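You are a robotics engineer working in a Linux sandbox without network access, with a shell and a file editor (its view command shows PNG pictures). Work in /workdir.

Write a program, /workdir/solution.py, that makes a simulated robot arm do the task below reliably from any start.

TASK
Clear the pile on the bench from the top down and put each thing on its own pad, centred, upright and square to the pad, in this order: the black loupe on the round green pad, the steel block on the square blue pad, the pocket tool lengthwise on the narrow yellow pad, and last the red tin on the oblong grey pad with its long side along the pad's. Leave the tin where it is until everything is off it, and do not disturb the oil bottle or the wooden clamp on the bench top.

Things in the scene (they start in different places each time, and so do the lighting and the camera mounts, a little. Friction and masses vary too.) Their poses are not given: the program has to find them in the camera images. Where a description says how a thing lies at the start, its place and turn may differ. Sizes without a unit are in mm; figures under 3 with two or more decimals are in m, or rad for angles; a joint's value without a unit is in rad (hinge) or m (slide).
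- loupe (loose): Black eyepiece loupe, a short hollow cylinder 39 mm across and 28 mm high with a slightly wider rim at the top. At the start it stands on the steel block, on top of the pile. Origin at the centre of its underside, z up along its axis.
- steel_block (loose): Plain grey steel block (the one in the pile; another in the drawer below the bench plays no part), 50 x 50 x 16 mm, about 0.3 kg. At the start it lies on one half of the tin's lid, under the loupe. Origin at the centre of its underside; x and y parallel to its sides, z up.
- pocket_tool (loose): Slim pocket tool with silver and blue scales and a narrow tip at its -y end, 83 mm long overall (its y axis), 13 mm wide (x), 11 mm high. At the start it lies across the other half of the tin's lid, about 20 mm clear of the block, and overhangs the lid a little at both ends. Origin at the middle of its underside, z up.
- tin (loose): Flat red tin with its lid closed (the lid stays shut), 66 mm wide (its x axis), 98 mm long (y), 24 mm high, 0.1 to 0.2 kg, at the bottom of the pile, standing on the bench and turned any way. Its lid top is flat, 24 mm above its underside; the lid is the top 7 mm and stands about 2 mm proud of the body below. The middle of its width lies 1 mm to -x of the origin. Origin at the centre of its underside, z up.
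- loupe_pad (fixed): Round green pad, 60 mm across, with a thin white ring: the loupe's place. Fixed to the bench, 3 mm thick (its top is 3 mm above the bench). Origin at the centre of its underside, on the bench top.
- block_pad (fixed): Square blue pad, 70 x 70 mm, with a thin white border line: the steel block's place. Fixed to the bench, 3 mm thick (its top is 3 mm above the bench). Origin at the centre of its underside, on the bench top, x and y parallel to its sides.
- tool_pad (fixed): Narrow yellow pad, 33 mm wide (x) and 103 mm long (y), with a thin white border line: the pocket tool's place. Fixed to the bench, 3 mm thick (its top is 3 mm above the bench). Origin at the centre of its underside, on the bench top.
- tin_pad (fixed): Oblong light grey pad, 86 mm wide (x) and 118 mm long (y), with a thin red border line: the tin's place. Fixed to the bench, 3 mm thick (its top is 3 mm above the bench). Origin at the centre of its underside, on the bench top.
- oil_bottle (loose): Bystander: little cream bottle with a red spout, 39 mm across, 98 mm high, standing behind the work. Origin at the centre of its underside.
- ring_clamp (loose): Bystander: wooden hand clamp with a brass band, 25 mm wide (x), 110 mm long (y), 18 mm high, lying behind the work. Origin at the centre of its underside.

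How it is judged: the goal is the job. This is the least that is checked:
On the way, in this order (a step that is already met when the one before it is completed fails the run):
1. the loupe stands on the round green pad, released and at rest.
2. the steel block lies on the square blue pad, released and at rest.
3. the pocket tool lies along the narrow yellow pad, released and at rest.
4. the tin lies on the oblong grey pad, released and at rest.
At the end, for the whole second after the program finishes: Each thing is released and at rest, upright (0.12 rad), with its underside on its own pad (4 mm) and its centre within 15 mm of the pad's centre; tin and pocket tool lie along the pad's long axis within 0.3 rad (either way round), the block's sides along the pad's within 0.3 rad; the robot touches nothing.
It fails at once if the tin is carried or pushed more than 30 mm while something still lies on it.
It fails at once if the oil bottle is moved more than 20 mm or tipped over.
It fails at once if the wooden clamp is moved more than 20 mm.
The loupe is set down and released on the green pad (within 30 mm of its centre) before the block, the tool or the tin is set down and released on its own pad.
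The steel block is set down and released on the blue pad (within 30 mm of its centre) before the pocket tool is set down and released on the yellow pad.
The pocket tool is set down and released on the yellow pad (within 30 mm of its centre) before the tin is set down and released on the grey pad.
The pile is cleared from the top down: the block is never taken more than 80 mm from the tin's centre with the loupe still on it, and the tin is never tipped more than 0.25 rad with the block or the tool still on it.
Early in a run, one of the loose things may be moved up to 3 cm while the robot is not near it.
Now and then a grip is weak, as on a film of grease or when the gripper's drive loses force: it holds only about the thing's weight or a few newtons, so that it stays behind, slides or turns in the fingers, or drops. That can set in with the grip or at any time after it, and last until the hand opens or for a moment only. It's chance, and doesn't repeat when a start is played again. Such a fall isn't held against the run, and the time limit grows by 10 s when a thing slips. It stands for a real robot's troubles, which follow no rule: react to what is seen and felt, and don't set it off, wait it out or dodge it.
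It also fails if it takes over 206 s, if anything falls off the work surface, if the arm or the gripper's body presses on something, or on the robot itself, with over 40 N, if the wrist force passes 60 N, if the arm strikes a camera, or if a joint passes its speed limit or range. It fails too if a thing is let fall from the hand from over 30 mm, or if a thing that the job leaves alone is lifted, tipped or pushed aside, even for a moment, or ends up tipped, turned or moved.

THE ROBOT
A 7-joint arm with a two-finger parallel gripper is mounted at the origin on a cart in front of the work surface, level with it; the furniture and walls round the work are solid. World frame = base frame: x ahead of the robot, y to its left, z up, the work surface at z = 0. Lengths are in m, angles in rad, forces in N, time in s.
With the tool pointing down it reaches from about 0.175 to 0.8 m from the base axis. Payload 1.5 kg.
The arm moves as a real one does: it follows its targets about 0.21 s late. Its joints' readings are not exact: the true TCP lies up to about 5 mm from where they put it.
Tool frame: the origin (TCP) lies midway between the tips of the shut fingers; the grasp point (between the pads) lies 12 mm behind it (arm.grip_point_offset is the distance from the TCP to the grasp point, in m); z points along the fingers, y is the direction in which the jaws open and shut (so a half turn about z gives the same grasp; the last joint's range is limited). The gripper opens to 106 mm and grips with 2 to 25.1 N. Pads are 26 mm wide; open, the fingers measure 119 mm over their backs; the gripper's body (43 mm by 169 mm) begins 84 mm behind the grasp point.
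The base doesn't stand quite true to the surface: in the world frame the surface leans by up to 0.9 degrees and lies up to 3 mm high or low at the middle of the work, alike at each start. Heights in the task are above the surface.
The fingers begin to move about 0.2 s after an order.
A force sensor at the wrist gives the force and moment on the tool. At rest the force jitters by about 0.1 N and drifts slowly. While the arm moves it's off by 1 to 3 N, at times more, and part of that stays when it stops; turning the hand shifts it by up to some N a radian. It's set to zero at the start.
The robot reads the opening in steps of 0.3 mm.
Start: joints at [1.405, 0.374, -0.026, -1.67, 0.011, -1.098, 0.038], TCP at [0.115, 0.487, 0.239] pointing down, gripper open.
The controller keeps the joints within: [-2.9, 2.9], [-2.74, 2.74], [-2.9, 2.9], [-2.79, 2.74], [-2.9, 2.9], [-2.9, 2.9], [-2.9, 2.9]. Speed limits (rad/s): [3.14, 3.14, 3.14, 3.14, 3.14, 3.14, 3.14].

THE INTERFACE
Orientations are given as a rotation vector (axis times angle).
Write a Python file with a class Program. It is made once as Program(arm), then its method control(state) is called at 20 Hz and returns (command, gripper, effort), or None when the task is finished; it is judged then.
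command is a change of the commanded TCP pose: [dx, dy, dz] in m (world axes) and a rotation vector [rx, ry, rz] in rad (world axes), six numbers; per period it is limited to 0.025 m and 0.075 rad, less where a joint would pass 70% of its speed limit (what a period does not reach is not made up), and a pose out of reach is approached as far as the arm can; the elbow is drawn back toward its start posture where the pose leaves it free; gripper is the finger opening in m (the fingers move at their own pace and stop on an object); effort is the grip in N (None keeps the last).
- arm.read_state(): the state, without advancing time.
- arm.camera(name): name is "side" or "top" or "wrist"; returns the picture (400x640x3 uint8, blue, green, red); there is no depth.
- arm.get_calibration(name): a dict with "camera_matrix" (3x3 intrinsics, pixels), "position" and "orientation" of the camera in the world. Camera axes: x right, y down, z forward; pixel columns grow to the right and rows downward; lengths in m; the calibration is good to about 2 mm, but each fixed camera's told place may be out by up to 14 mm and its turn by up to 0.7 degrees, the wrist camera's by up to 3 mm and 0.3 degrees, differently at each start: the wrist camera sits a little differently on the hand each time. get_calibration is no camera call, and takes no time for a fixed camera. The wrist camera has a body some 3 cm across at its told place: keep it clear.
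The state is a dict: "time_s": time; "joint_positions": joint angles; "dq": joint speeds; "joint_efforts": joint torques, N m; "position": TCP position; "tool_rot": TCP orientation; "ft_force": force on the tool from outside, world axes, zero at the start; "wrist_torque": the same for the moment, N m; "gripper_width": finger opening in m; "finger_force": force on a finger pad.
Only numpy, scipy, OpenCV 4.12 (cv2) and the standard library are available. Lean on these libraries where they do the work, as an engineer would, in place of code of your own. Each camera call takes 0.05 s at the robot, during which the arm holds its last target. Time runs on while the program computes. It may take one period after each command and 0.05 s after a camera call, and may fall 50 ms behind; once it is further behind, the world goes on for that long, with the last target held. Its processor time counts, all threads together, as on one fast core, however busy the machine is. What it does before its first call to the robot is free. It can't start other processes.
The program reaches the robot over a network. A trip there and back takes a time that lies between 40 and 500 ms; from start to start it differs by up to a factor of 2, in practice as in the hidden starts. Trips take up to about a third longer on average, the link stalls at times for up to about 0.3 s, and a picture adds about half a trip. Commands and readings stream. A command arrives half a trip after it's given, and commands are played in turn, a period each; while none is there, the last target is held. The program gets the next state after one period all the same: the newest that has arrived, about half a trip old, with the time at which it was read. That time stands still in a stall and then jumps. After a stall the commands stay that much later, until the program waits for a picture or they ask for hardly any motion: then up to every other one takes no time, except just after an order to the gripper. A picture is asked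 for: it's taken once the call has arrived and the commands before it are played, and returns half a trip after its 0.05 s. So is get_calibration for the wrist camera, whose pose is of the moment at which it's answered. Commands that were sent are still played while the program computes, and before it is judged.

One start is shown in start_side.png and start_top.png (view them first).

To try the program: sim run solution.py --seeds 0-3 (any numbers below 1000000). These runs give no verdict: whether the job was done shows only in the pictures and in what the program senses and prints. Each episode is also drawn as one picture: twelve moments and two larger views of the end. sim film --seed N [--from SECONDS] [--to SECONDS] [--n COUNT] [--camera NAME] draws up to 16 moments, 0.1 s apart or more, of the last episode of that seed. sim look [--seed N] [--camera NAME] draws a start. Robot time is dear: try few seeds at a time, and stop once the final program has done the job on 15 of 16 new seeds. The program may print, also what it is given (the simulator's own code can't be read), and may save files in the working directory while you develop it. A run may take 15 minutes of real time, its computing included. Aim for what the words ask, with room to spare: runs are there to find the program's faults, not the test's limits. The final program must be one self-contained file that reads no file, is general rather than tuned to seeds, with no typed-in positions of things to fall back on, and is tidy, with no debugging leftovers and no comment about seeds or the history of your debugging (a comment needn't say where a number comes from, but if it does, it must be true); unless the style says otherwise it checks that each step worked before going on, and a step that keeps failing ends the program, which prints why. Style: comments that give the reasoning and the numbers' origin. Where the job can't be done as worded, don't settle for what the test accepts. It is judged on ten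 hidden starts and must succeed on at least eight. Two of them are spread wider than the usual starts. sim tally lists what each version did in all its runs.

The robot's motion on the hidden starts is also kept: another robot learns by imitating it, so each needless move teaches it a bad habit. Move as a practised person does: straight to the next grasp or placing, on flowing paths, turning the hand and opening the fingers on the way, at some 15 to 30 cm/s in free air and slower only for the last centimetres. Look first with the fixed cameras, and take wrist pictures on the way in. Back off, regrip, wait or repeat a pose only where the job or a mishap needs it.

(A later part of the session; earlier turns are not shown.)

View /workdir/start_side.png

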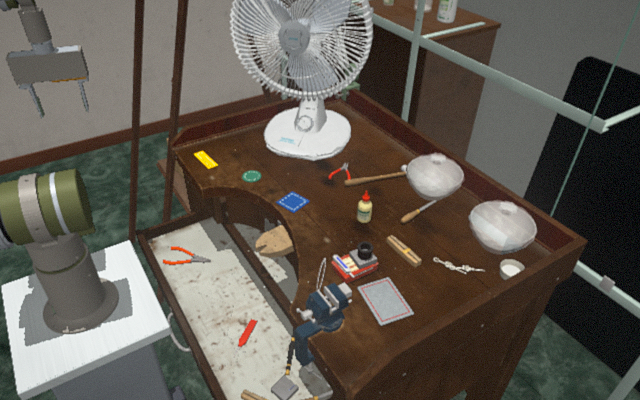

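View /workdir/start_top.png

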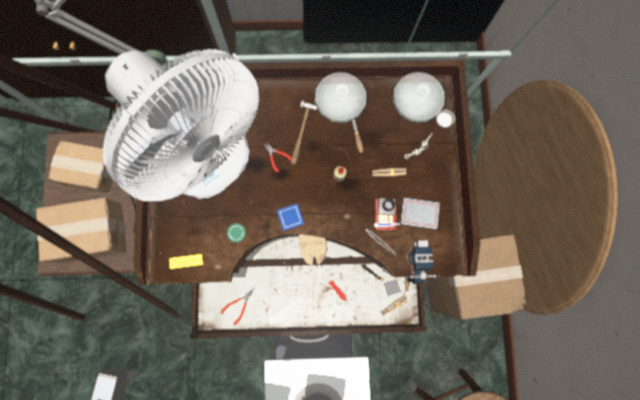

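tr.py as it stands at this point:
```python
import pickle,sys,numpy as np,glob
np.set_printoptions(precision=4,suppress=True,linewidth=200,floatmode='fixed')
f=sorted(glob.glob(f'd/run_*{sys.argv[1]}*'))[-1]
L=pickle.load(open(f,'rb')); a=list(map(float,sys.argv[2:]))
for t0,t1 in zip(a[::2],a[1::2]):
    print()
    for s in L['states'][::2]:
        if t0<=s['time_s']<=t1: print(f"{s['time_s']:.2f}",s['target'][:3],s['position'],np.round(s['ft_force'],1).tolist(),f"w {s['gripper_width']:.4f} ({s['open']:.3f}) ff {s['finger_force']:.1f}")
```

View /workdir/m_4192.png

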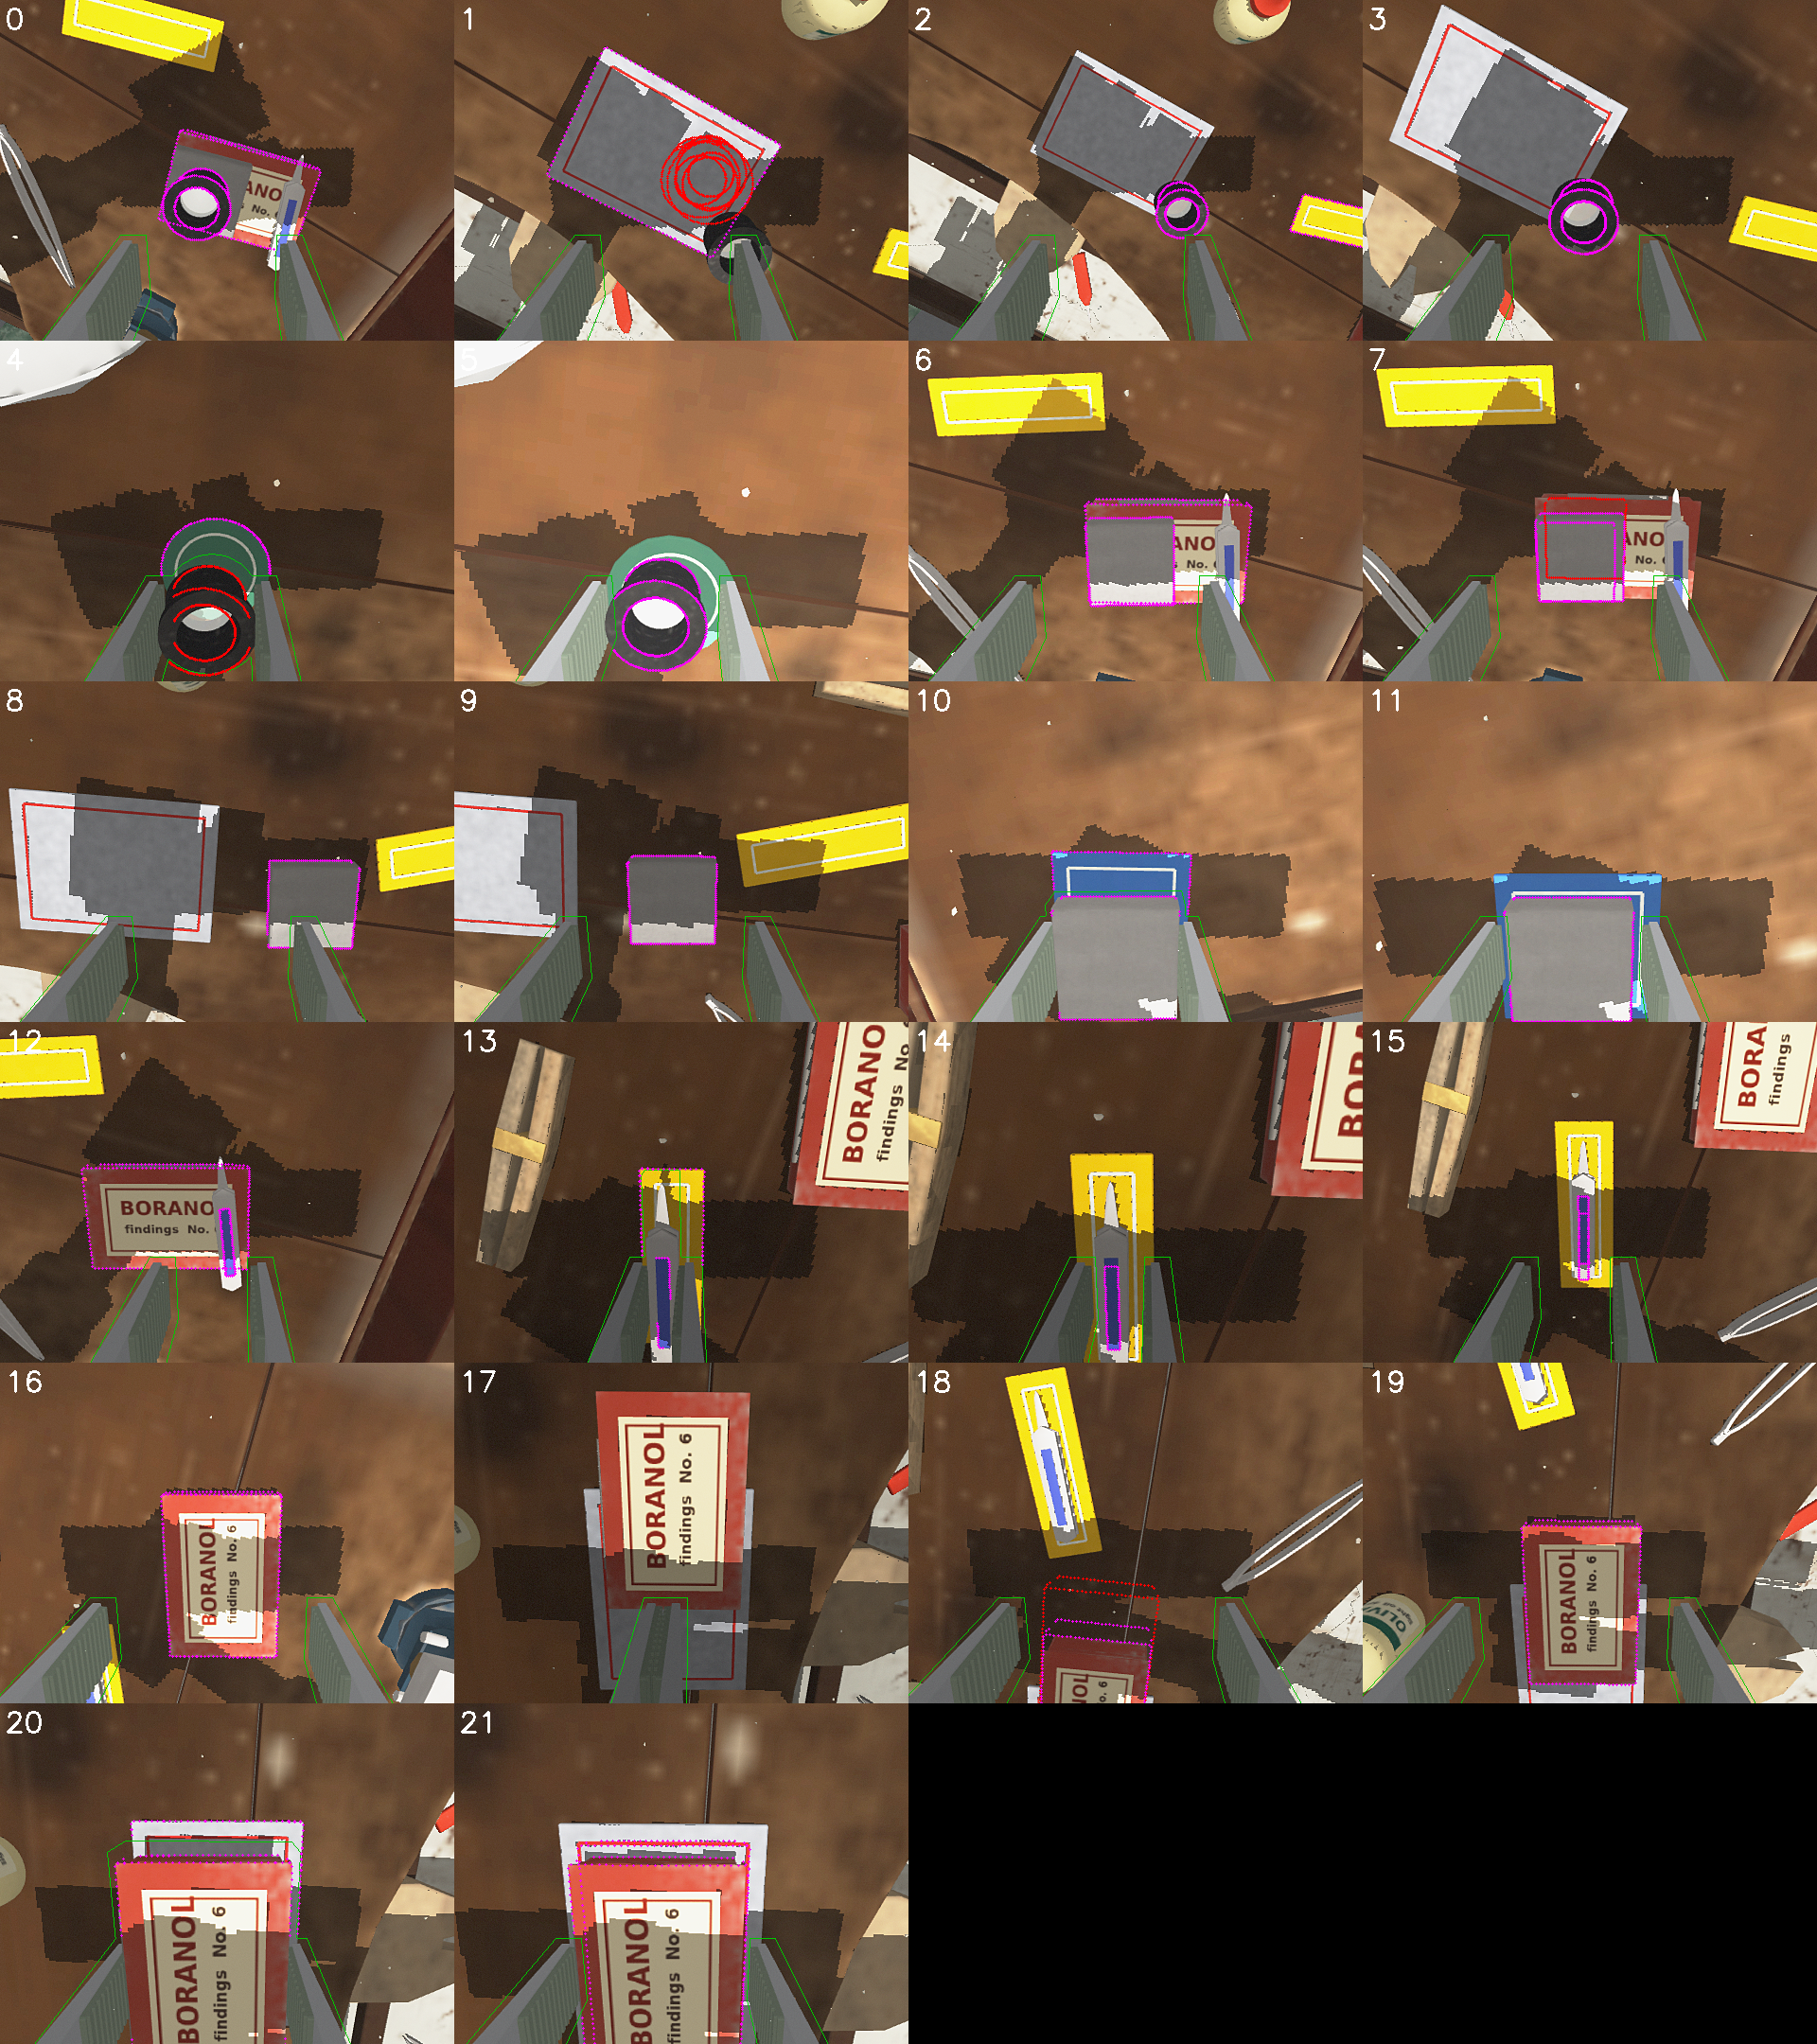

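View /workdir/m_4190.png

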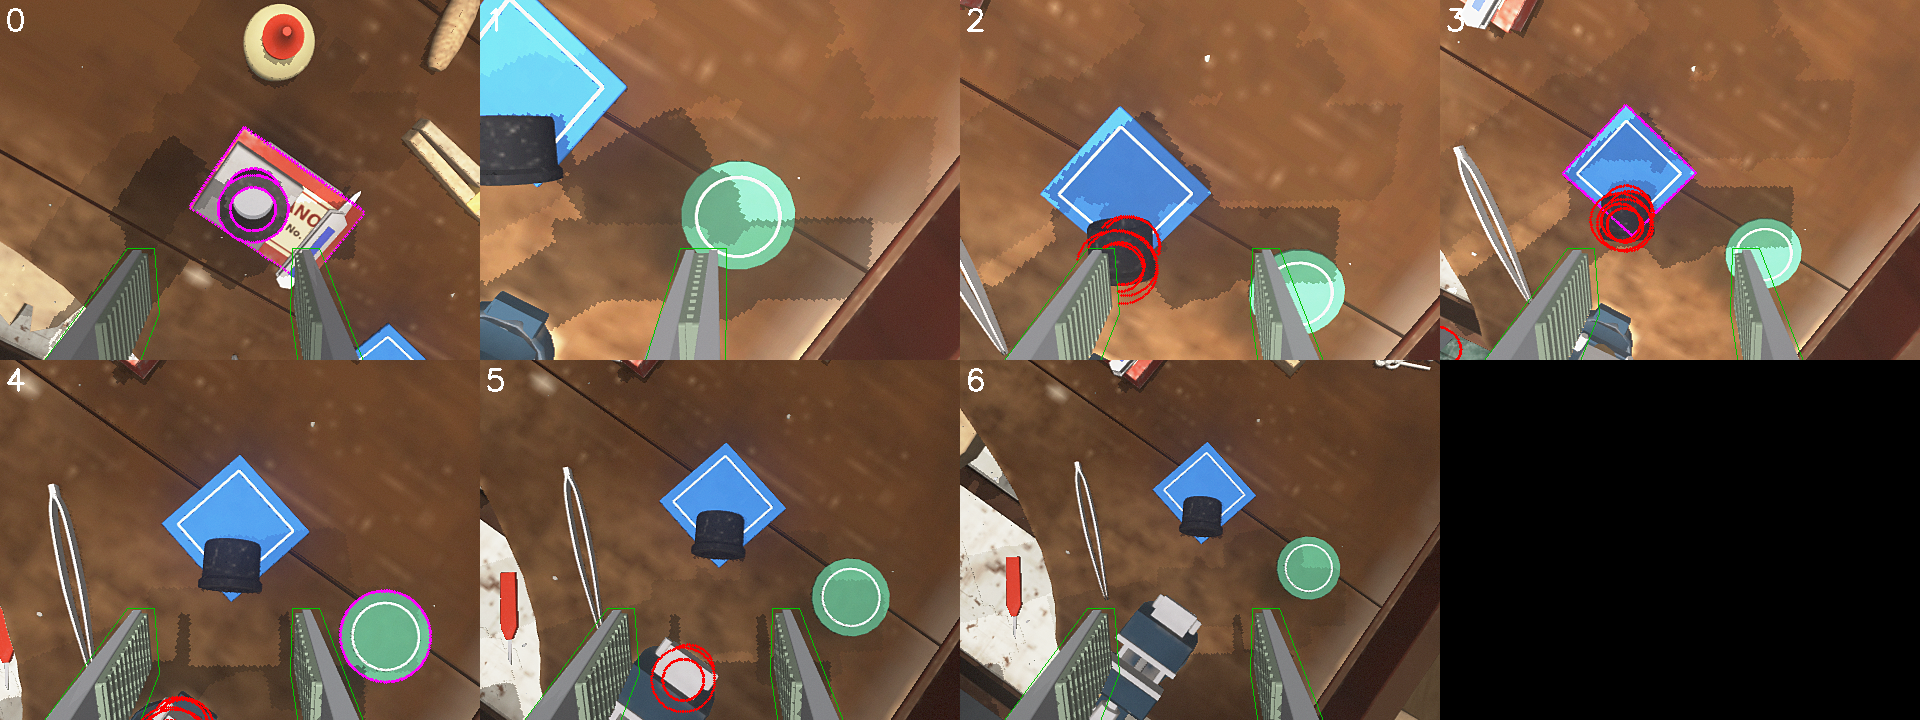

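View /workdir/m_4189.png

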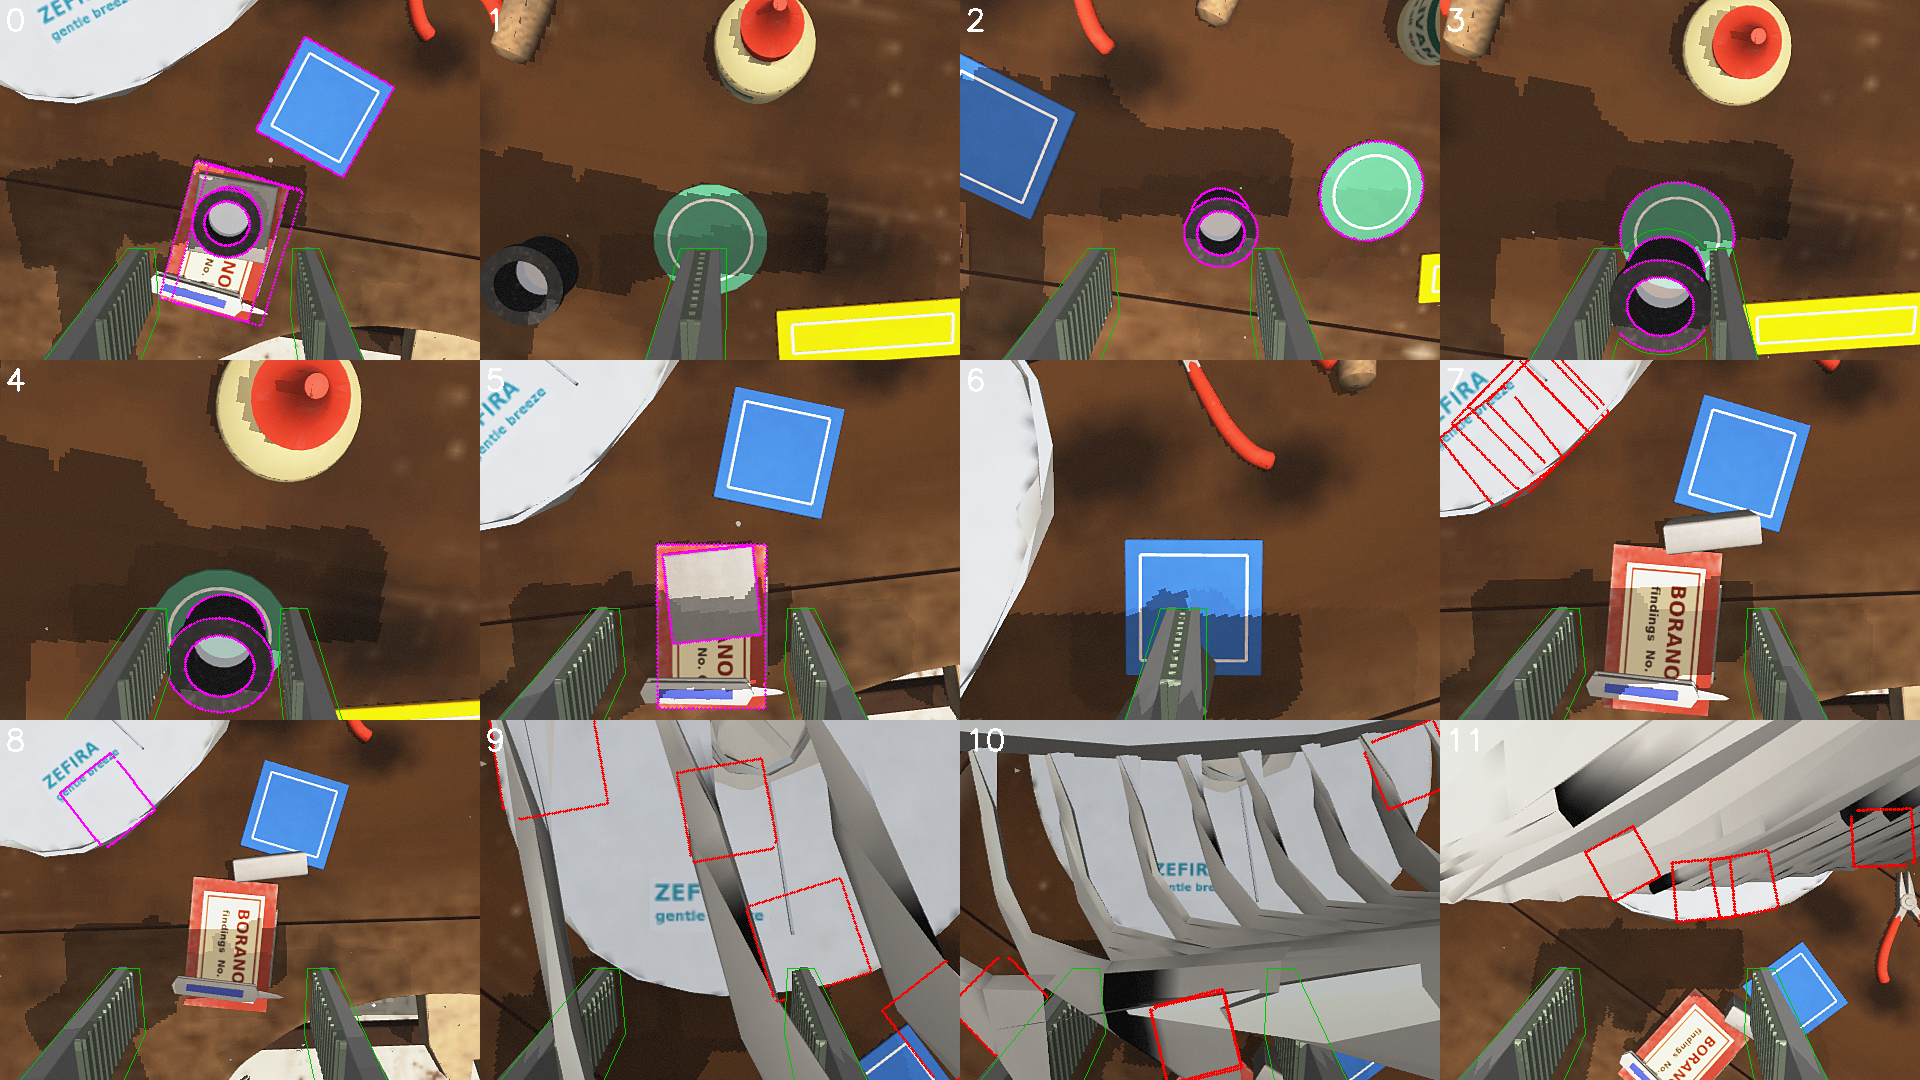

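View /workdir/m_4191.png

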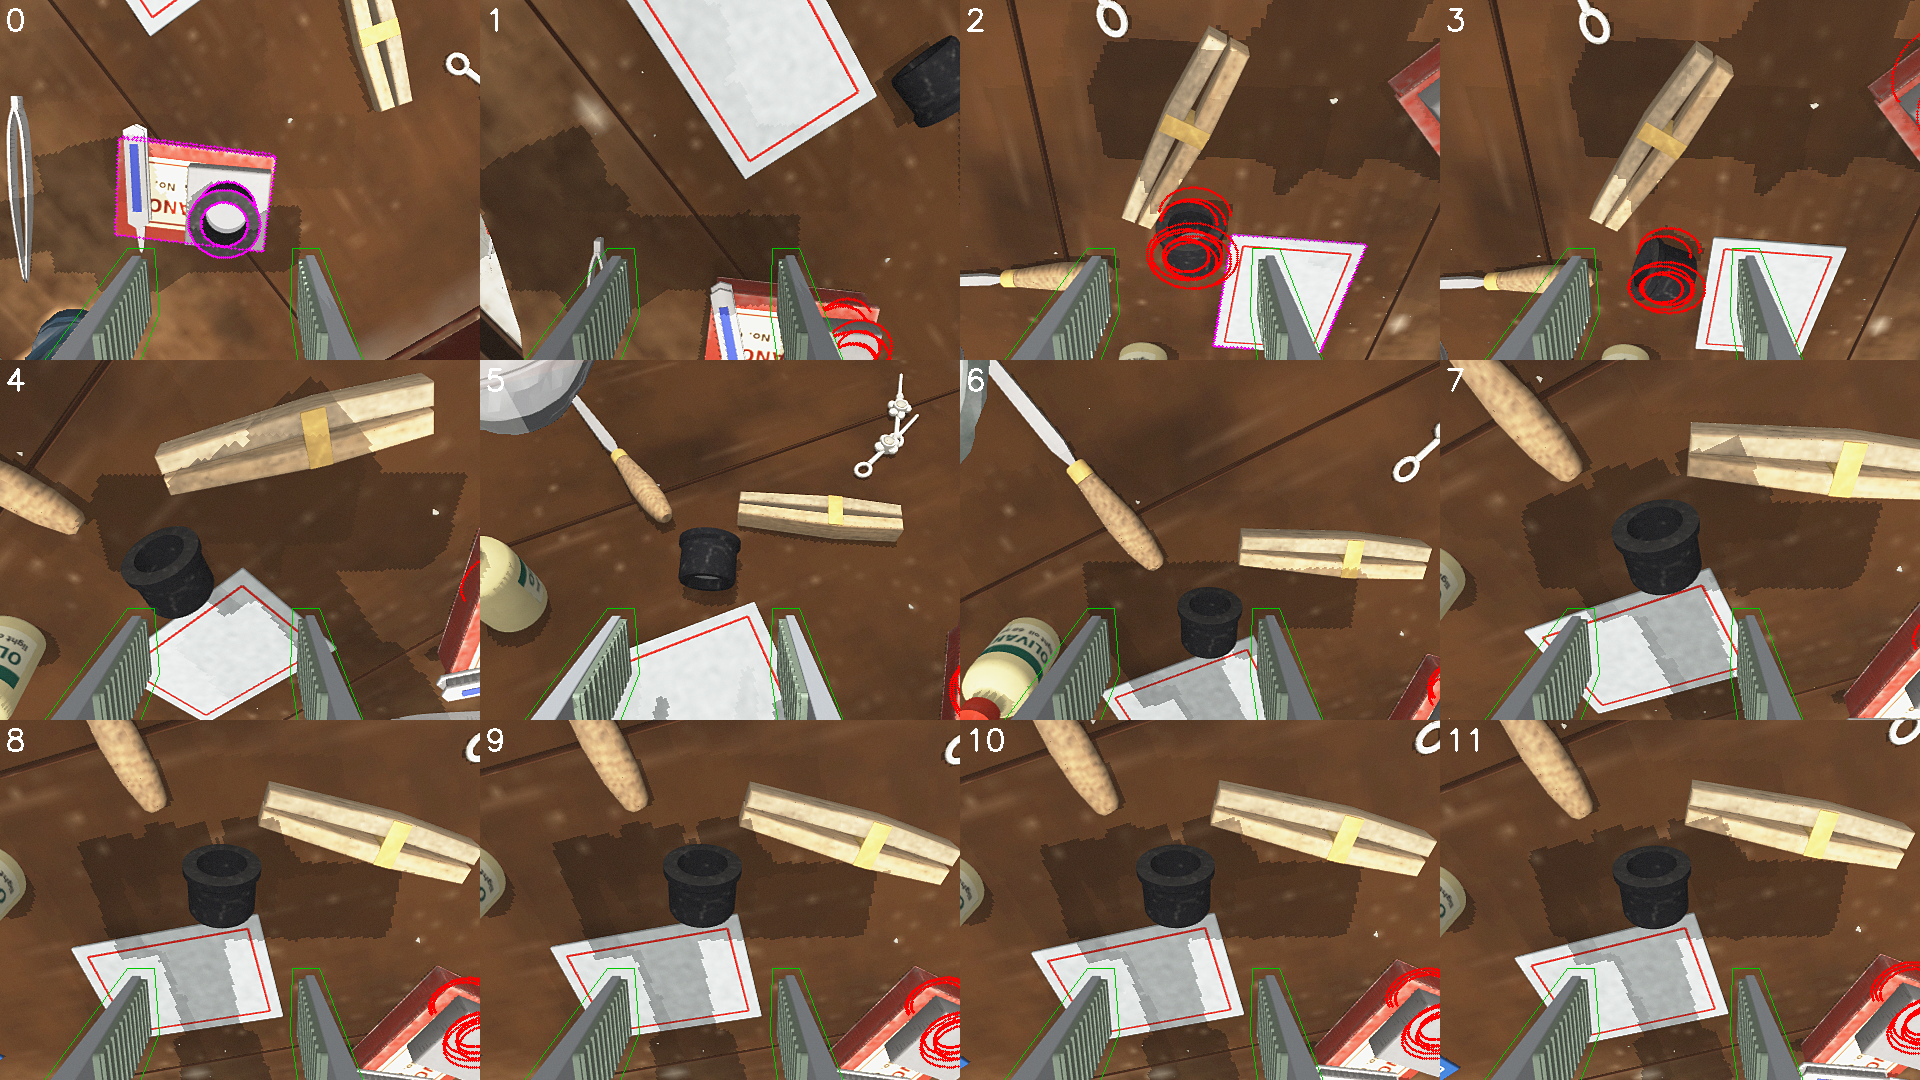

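```bash
cd /workdir && python3 show.py 4190 | grep -v plan_ | cut -c1-150 | grep -E "PICT|toppled"; python3 tr.py 4191 15.5 20 | awk 'NR%4==1' | cut -c1-170; cat dbg.py; cat show.py
```

```text
4.23 PICTURE 0 4.8417 target-pose [-0.0016 -0.004  -0.0051 -0.0003  0.0134  0.0004] w 0.0601 F [0.2 0.4 0.4] ff 0.0
8.85 PICTURE 1 9.3667 target-pose [-0.0009 -0.0007 -0.0008 -0.0006  0.0011  0.0009] w 0.0006 F [0.  0.3 0.1] ff 0.0
10.37 PICTURE 2 10.875 target-pose [ 0.0014  0.0026  0.0002  0.0038 -0.0006  0.0002] w 0.0601 F [-0.3  0.1 -0.2] ff 0.0
10.37   match toppled loupe 0.89 (0.6032,-0.3174,-0.0042,0.065) -> (0.5772,-0.2934,-0.0042,0.065) 12ms
10.37   match toppled loupe 0.85 (0.6032,-0.3174,0.0183,0.065) -> (0.5852,-0.2914,0.0183,0.065) 4ms
10.37   match toppled loupe 0.82 (0.6032,-0.3174,0.0343,0.065) -> (0.5932,-0.2914,0.0343,0.065) 4ms
12.31 PICTURE 3 12.8333 target-pose [-0.0006 -0.0014  0.0004 -0.0024  0.0001 -0.0006] w 0.0601 F [ 0.1  0.2 -0.2] ff 0.0
12.31   match toppled loupe 1.00 (0.6032,-0.3174,-0.0024,0.065) -> (0.5712,-0.2914,-0.0024,0.065) 20ms
13.97 PICTURE 4 14.4667 target-pose [-0.0009  0.0001 -0.0013 -0.0014 -0.001   0.0019] w 0.0601 F [-0.1 -0.2  0.2] ff 0.0
13.97   match toppled loupe 0.69 (0.5730,-0.2929,-0.0031,2.185) -> (0.5730,-0.2969,-0.0031,2.185) 8ms
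13.97   match toppled loupe 0.62 (0.5730,-0.2929,0.0183,2.185) -> (0.5710,-0.2969,0.0183,2.185) 4ms
13.97   match toppled loupe 0.58 (0.5730,-0.2929,0.0343,2.185) -> (0.5710,-0.2949,0.0343,2.185) 4ms
15.64 PICTURE 5 16.2083 target-pose [ 0.0009  0.0001  0.0011  0.002   0.0014 -0.0019] w 0.0601 F [-0.4  0.3 -0.3] ff 0.0
15.64   match toppled loupe 0.89 (0.5730,-0.2929,-0.0031,2.185) -> (0.5730,-0.2969,-0.0031,2.185) 20ms
15.64   match toppled loupe 0.87 (0.5730,-0.2929,0.0183,2.185) -> (0.5710,-0.2989,0.0183,2.185) 20ms
15.64   match toppled loupe 0.81 (0.5730,-0.2929,0.0343,2.185) -> (0.5690,-0.2969,0.0343,2.185) 12ms
17.51 PICTURE 6 17.9833 target-pose [ 0.0001  0.0001  0.0002 -0.0001 -0.0006 -0.    ] w 0.0601 F [ 0.   0.1 -0.2] ff 0.0
17.51   match toppled loupe 0.93 (0.5730,-0.2929,-0.0031,2.185) -> (0.5730,-0.2949,-0.0031,2.185) 60ms

16.15 [ 0.7517 -0.2274  0.0591] [ 0.7520 -0.2335  0.0812] [-0.4, -0.5, -0.2] w 0.0601 (0.058) ff 0.0
16.51 [ 0.7511 -0.2131  0.0154] [ 0.7521 -0.2328  0.0778] [-0.4, -0.1, 0.2] w 0.0580 (0.058) ff 0.0
16.96 [ 0.7510 -0.2116  0.0113] [ 0.7517 -0.2198  0.0355] [-0.3, -0.9, 0.5] w 0.0580 (0.000) ff 0.0
17.34 [ 0.7510 -0.2116  0.0113] [ 0.7537 -0.2152  0.0195] [-2.4, -1.5, 13.1] w 0.0580 (0.000) ff 6.7
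17.76 [ 0.7510 -0.2116  0.0113] [ 0.7568 -0.2100  0.0198] [-0.1, 0.8, 16.7] w 0.0071 (0.000) ff 11.7
18.17 [ 0.7510 -0.2116  0.0113] [ 0.7561 -0.2100  0.0201] [0.1, 0.9, 16.7] w 0.0006 (0.000) ff 8.4
18.54 [ 0.7510 -0.2116  0.0113] [ 0.7561 -0.2101  0.0201] [-0.0, 1.0, 16.7] w 0.0006 (0.000) ff 8.4
18.95 [ 0.7512 -0.2148  0.0201] [ 0.7561 -0.2100  0.0201] [-0.0, 1.1, 16.8] w 0.0006 (0.058) ff 8.5
19.34 [ 0.7512 -0.2152  0.0303] [ 0.7554 -0.2102  0.0204] [1.8, 0.9, 8.7] w 0.0006 (0.058) ff 4.5
19.73 [ 0.7522 -0.2366  0.0805] [ 0.7513 -0.2155  0.0204] [-0.8, -1.2, 3.8] w 0.0574 (0.060) ff 1.9


import pickle, time, os
_P=Program
LOG=dict(states=[],views=[],ev=[])
def _wrap(cls,name,show):
    f=getattr(cls,name)
    def g(self,*a,**k):
        t=time.process_time(); r=f(self,*a,**k); show(self,a,r,time.process_time()-t); return r
    setattr(cls,name,g)
def ev(*a): LOG['ev'].append(' '.join(str(x) for x in (f"{LOG['states'][-1]['time_s'] if LOG['states'] else 0:.2f}",)+a))
fp=lambda p:f"({p.xy[0]:.4f},{p.xy[1]:.4f},{p.z:.4f},{p.yaw:.3f})"
_wrap(View,'match',lambda s,a,r,t:ev('  match',a[0].name,f'{r[0]:.2f}',fp(a[1]),'->',fp(r[1]),f'{t*1e3:.0f}ms'))
def _fit(s,a,r,t):
    ev('  fit',a[0].name,f'{r[0]:.2f}',fp(r[1]),f'{t*1e3:.0f}ms')
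    for v in LOG['views']:
        if v['im'] is s.image: v['fits'].append((a[0].name,r[0],s.visible_edges(a[0],r[1])[1],(r[1].xy,r[1].z,r[1].yaw)))
_wrap(View,'fit',_fit)
def _pic(s,a,r,t):
    ev('PICTURE',len(LOG['views']),s.state['time_s'],'target-pose',np.round(s.target-s.pose,4),'w',round(s.state['gripper_width'],4),'F',np.round(s.state['ft_force'],1),'ff',round(s.state['finger_force'],1))
    LOG['views'].append(dict(im=r.image,K=r.matrix,p=r.position,R=r.rotation,hidden=r.hidden,fits=[],state=s.state))
_wrap(Hand,'picture',_pic)
def _wf(name,show):
    f=globals()[name]
    def g(*a,**k):
        t=time.process_time(); r=f(*a,**k); ev(name,show(a,r),f'{(time.process_time()-t)*1e3:.0f}ms'); return r
    globals()[name]=g
_wf('plan_transfer',lambda a,r:f'{a[1].thing.name} {np.round(r[0],3)} {np.round(r[1],3)} fan {np.round(fan_clearance(np.array(r)),3)}')
_wf('plan_route',lambda a,r:f'zmax {r[:,2].max():.3f} mid {np.round(r[12,:3],3)} end {np.round(r[-1,:3],3)} fan {fan_clearance(r).min():.3f}')
_wf('sidestep',lambda a,r:f'{r}')
_wf('widest_opening',lambda a,r:f'{r:.3f}')
class Program(_P):
    def control(s,st):
        LOG['states'].append(dict(st,target=None if not s.hand else s.hand.target.copy(),open=s.hand and s.hand.opening))
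        try: r=_P.control(s,st)
        except Exception:
            import traceback; traceback.print_exc(); print(traceback.format_exc()); r=None
        if r is None:
            if not hasattr(s,'key'): s.key=f'/workdir/d/run_{time.time():.3f}_{os.getpid()}.pkl'
            if r is None: print(s.key)
            if r is None or SAVE_OFTEN: pickle.dump(LOG,open(s.key,'wb'))
        return r
SAVE_OFTEN=True
import pickle,sys,cv2,numpy as np,glob
f=sys.argv[1] if len(sys.argv)>1 else sorted(glob.glob('d/run_*'))[-1]
if not f.endswith('pkl'): f=glob.glob(f'd/run_*{f}*')[0]
L=pickle.load(open(f,'rb'))
if len(sys.argv)<3: print('\n'.join(L['ev']))
t=[]
for i,v in enumerate(L['views']):
    o=v['im'].copy()
    c,_=cv2.findContours(v['hidden'],0,1); cv2.drawContours(o,c,-1,(0,200,0),1)
    for n,s,px,_ in v['fits']:
        for u in px: cv2.circle(o,(int(u[0]+.5),int(u[1]+.5)),1,(255,0,255) if s>.45 else (0,0,255),-1)
    cv2.putText(o,str(i),(85,30),0,1,(255,255,255),2); t.append(o[:360,80:560])
while len(t)%4: t.append(0*t[0])
cv2.imwrite('m0.png',np.vstack([np.hstack(t[i:i+4]) for i in range(0,len(t),4)])[:2200])
```

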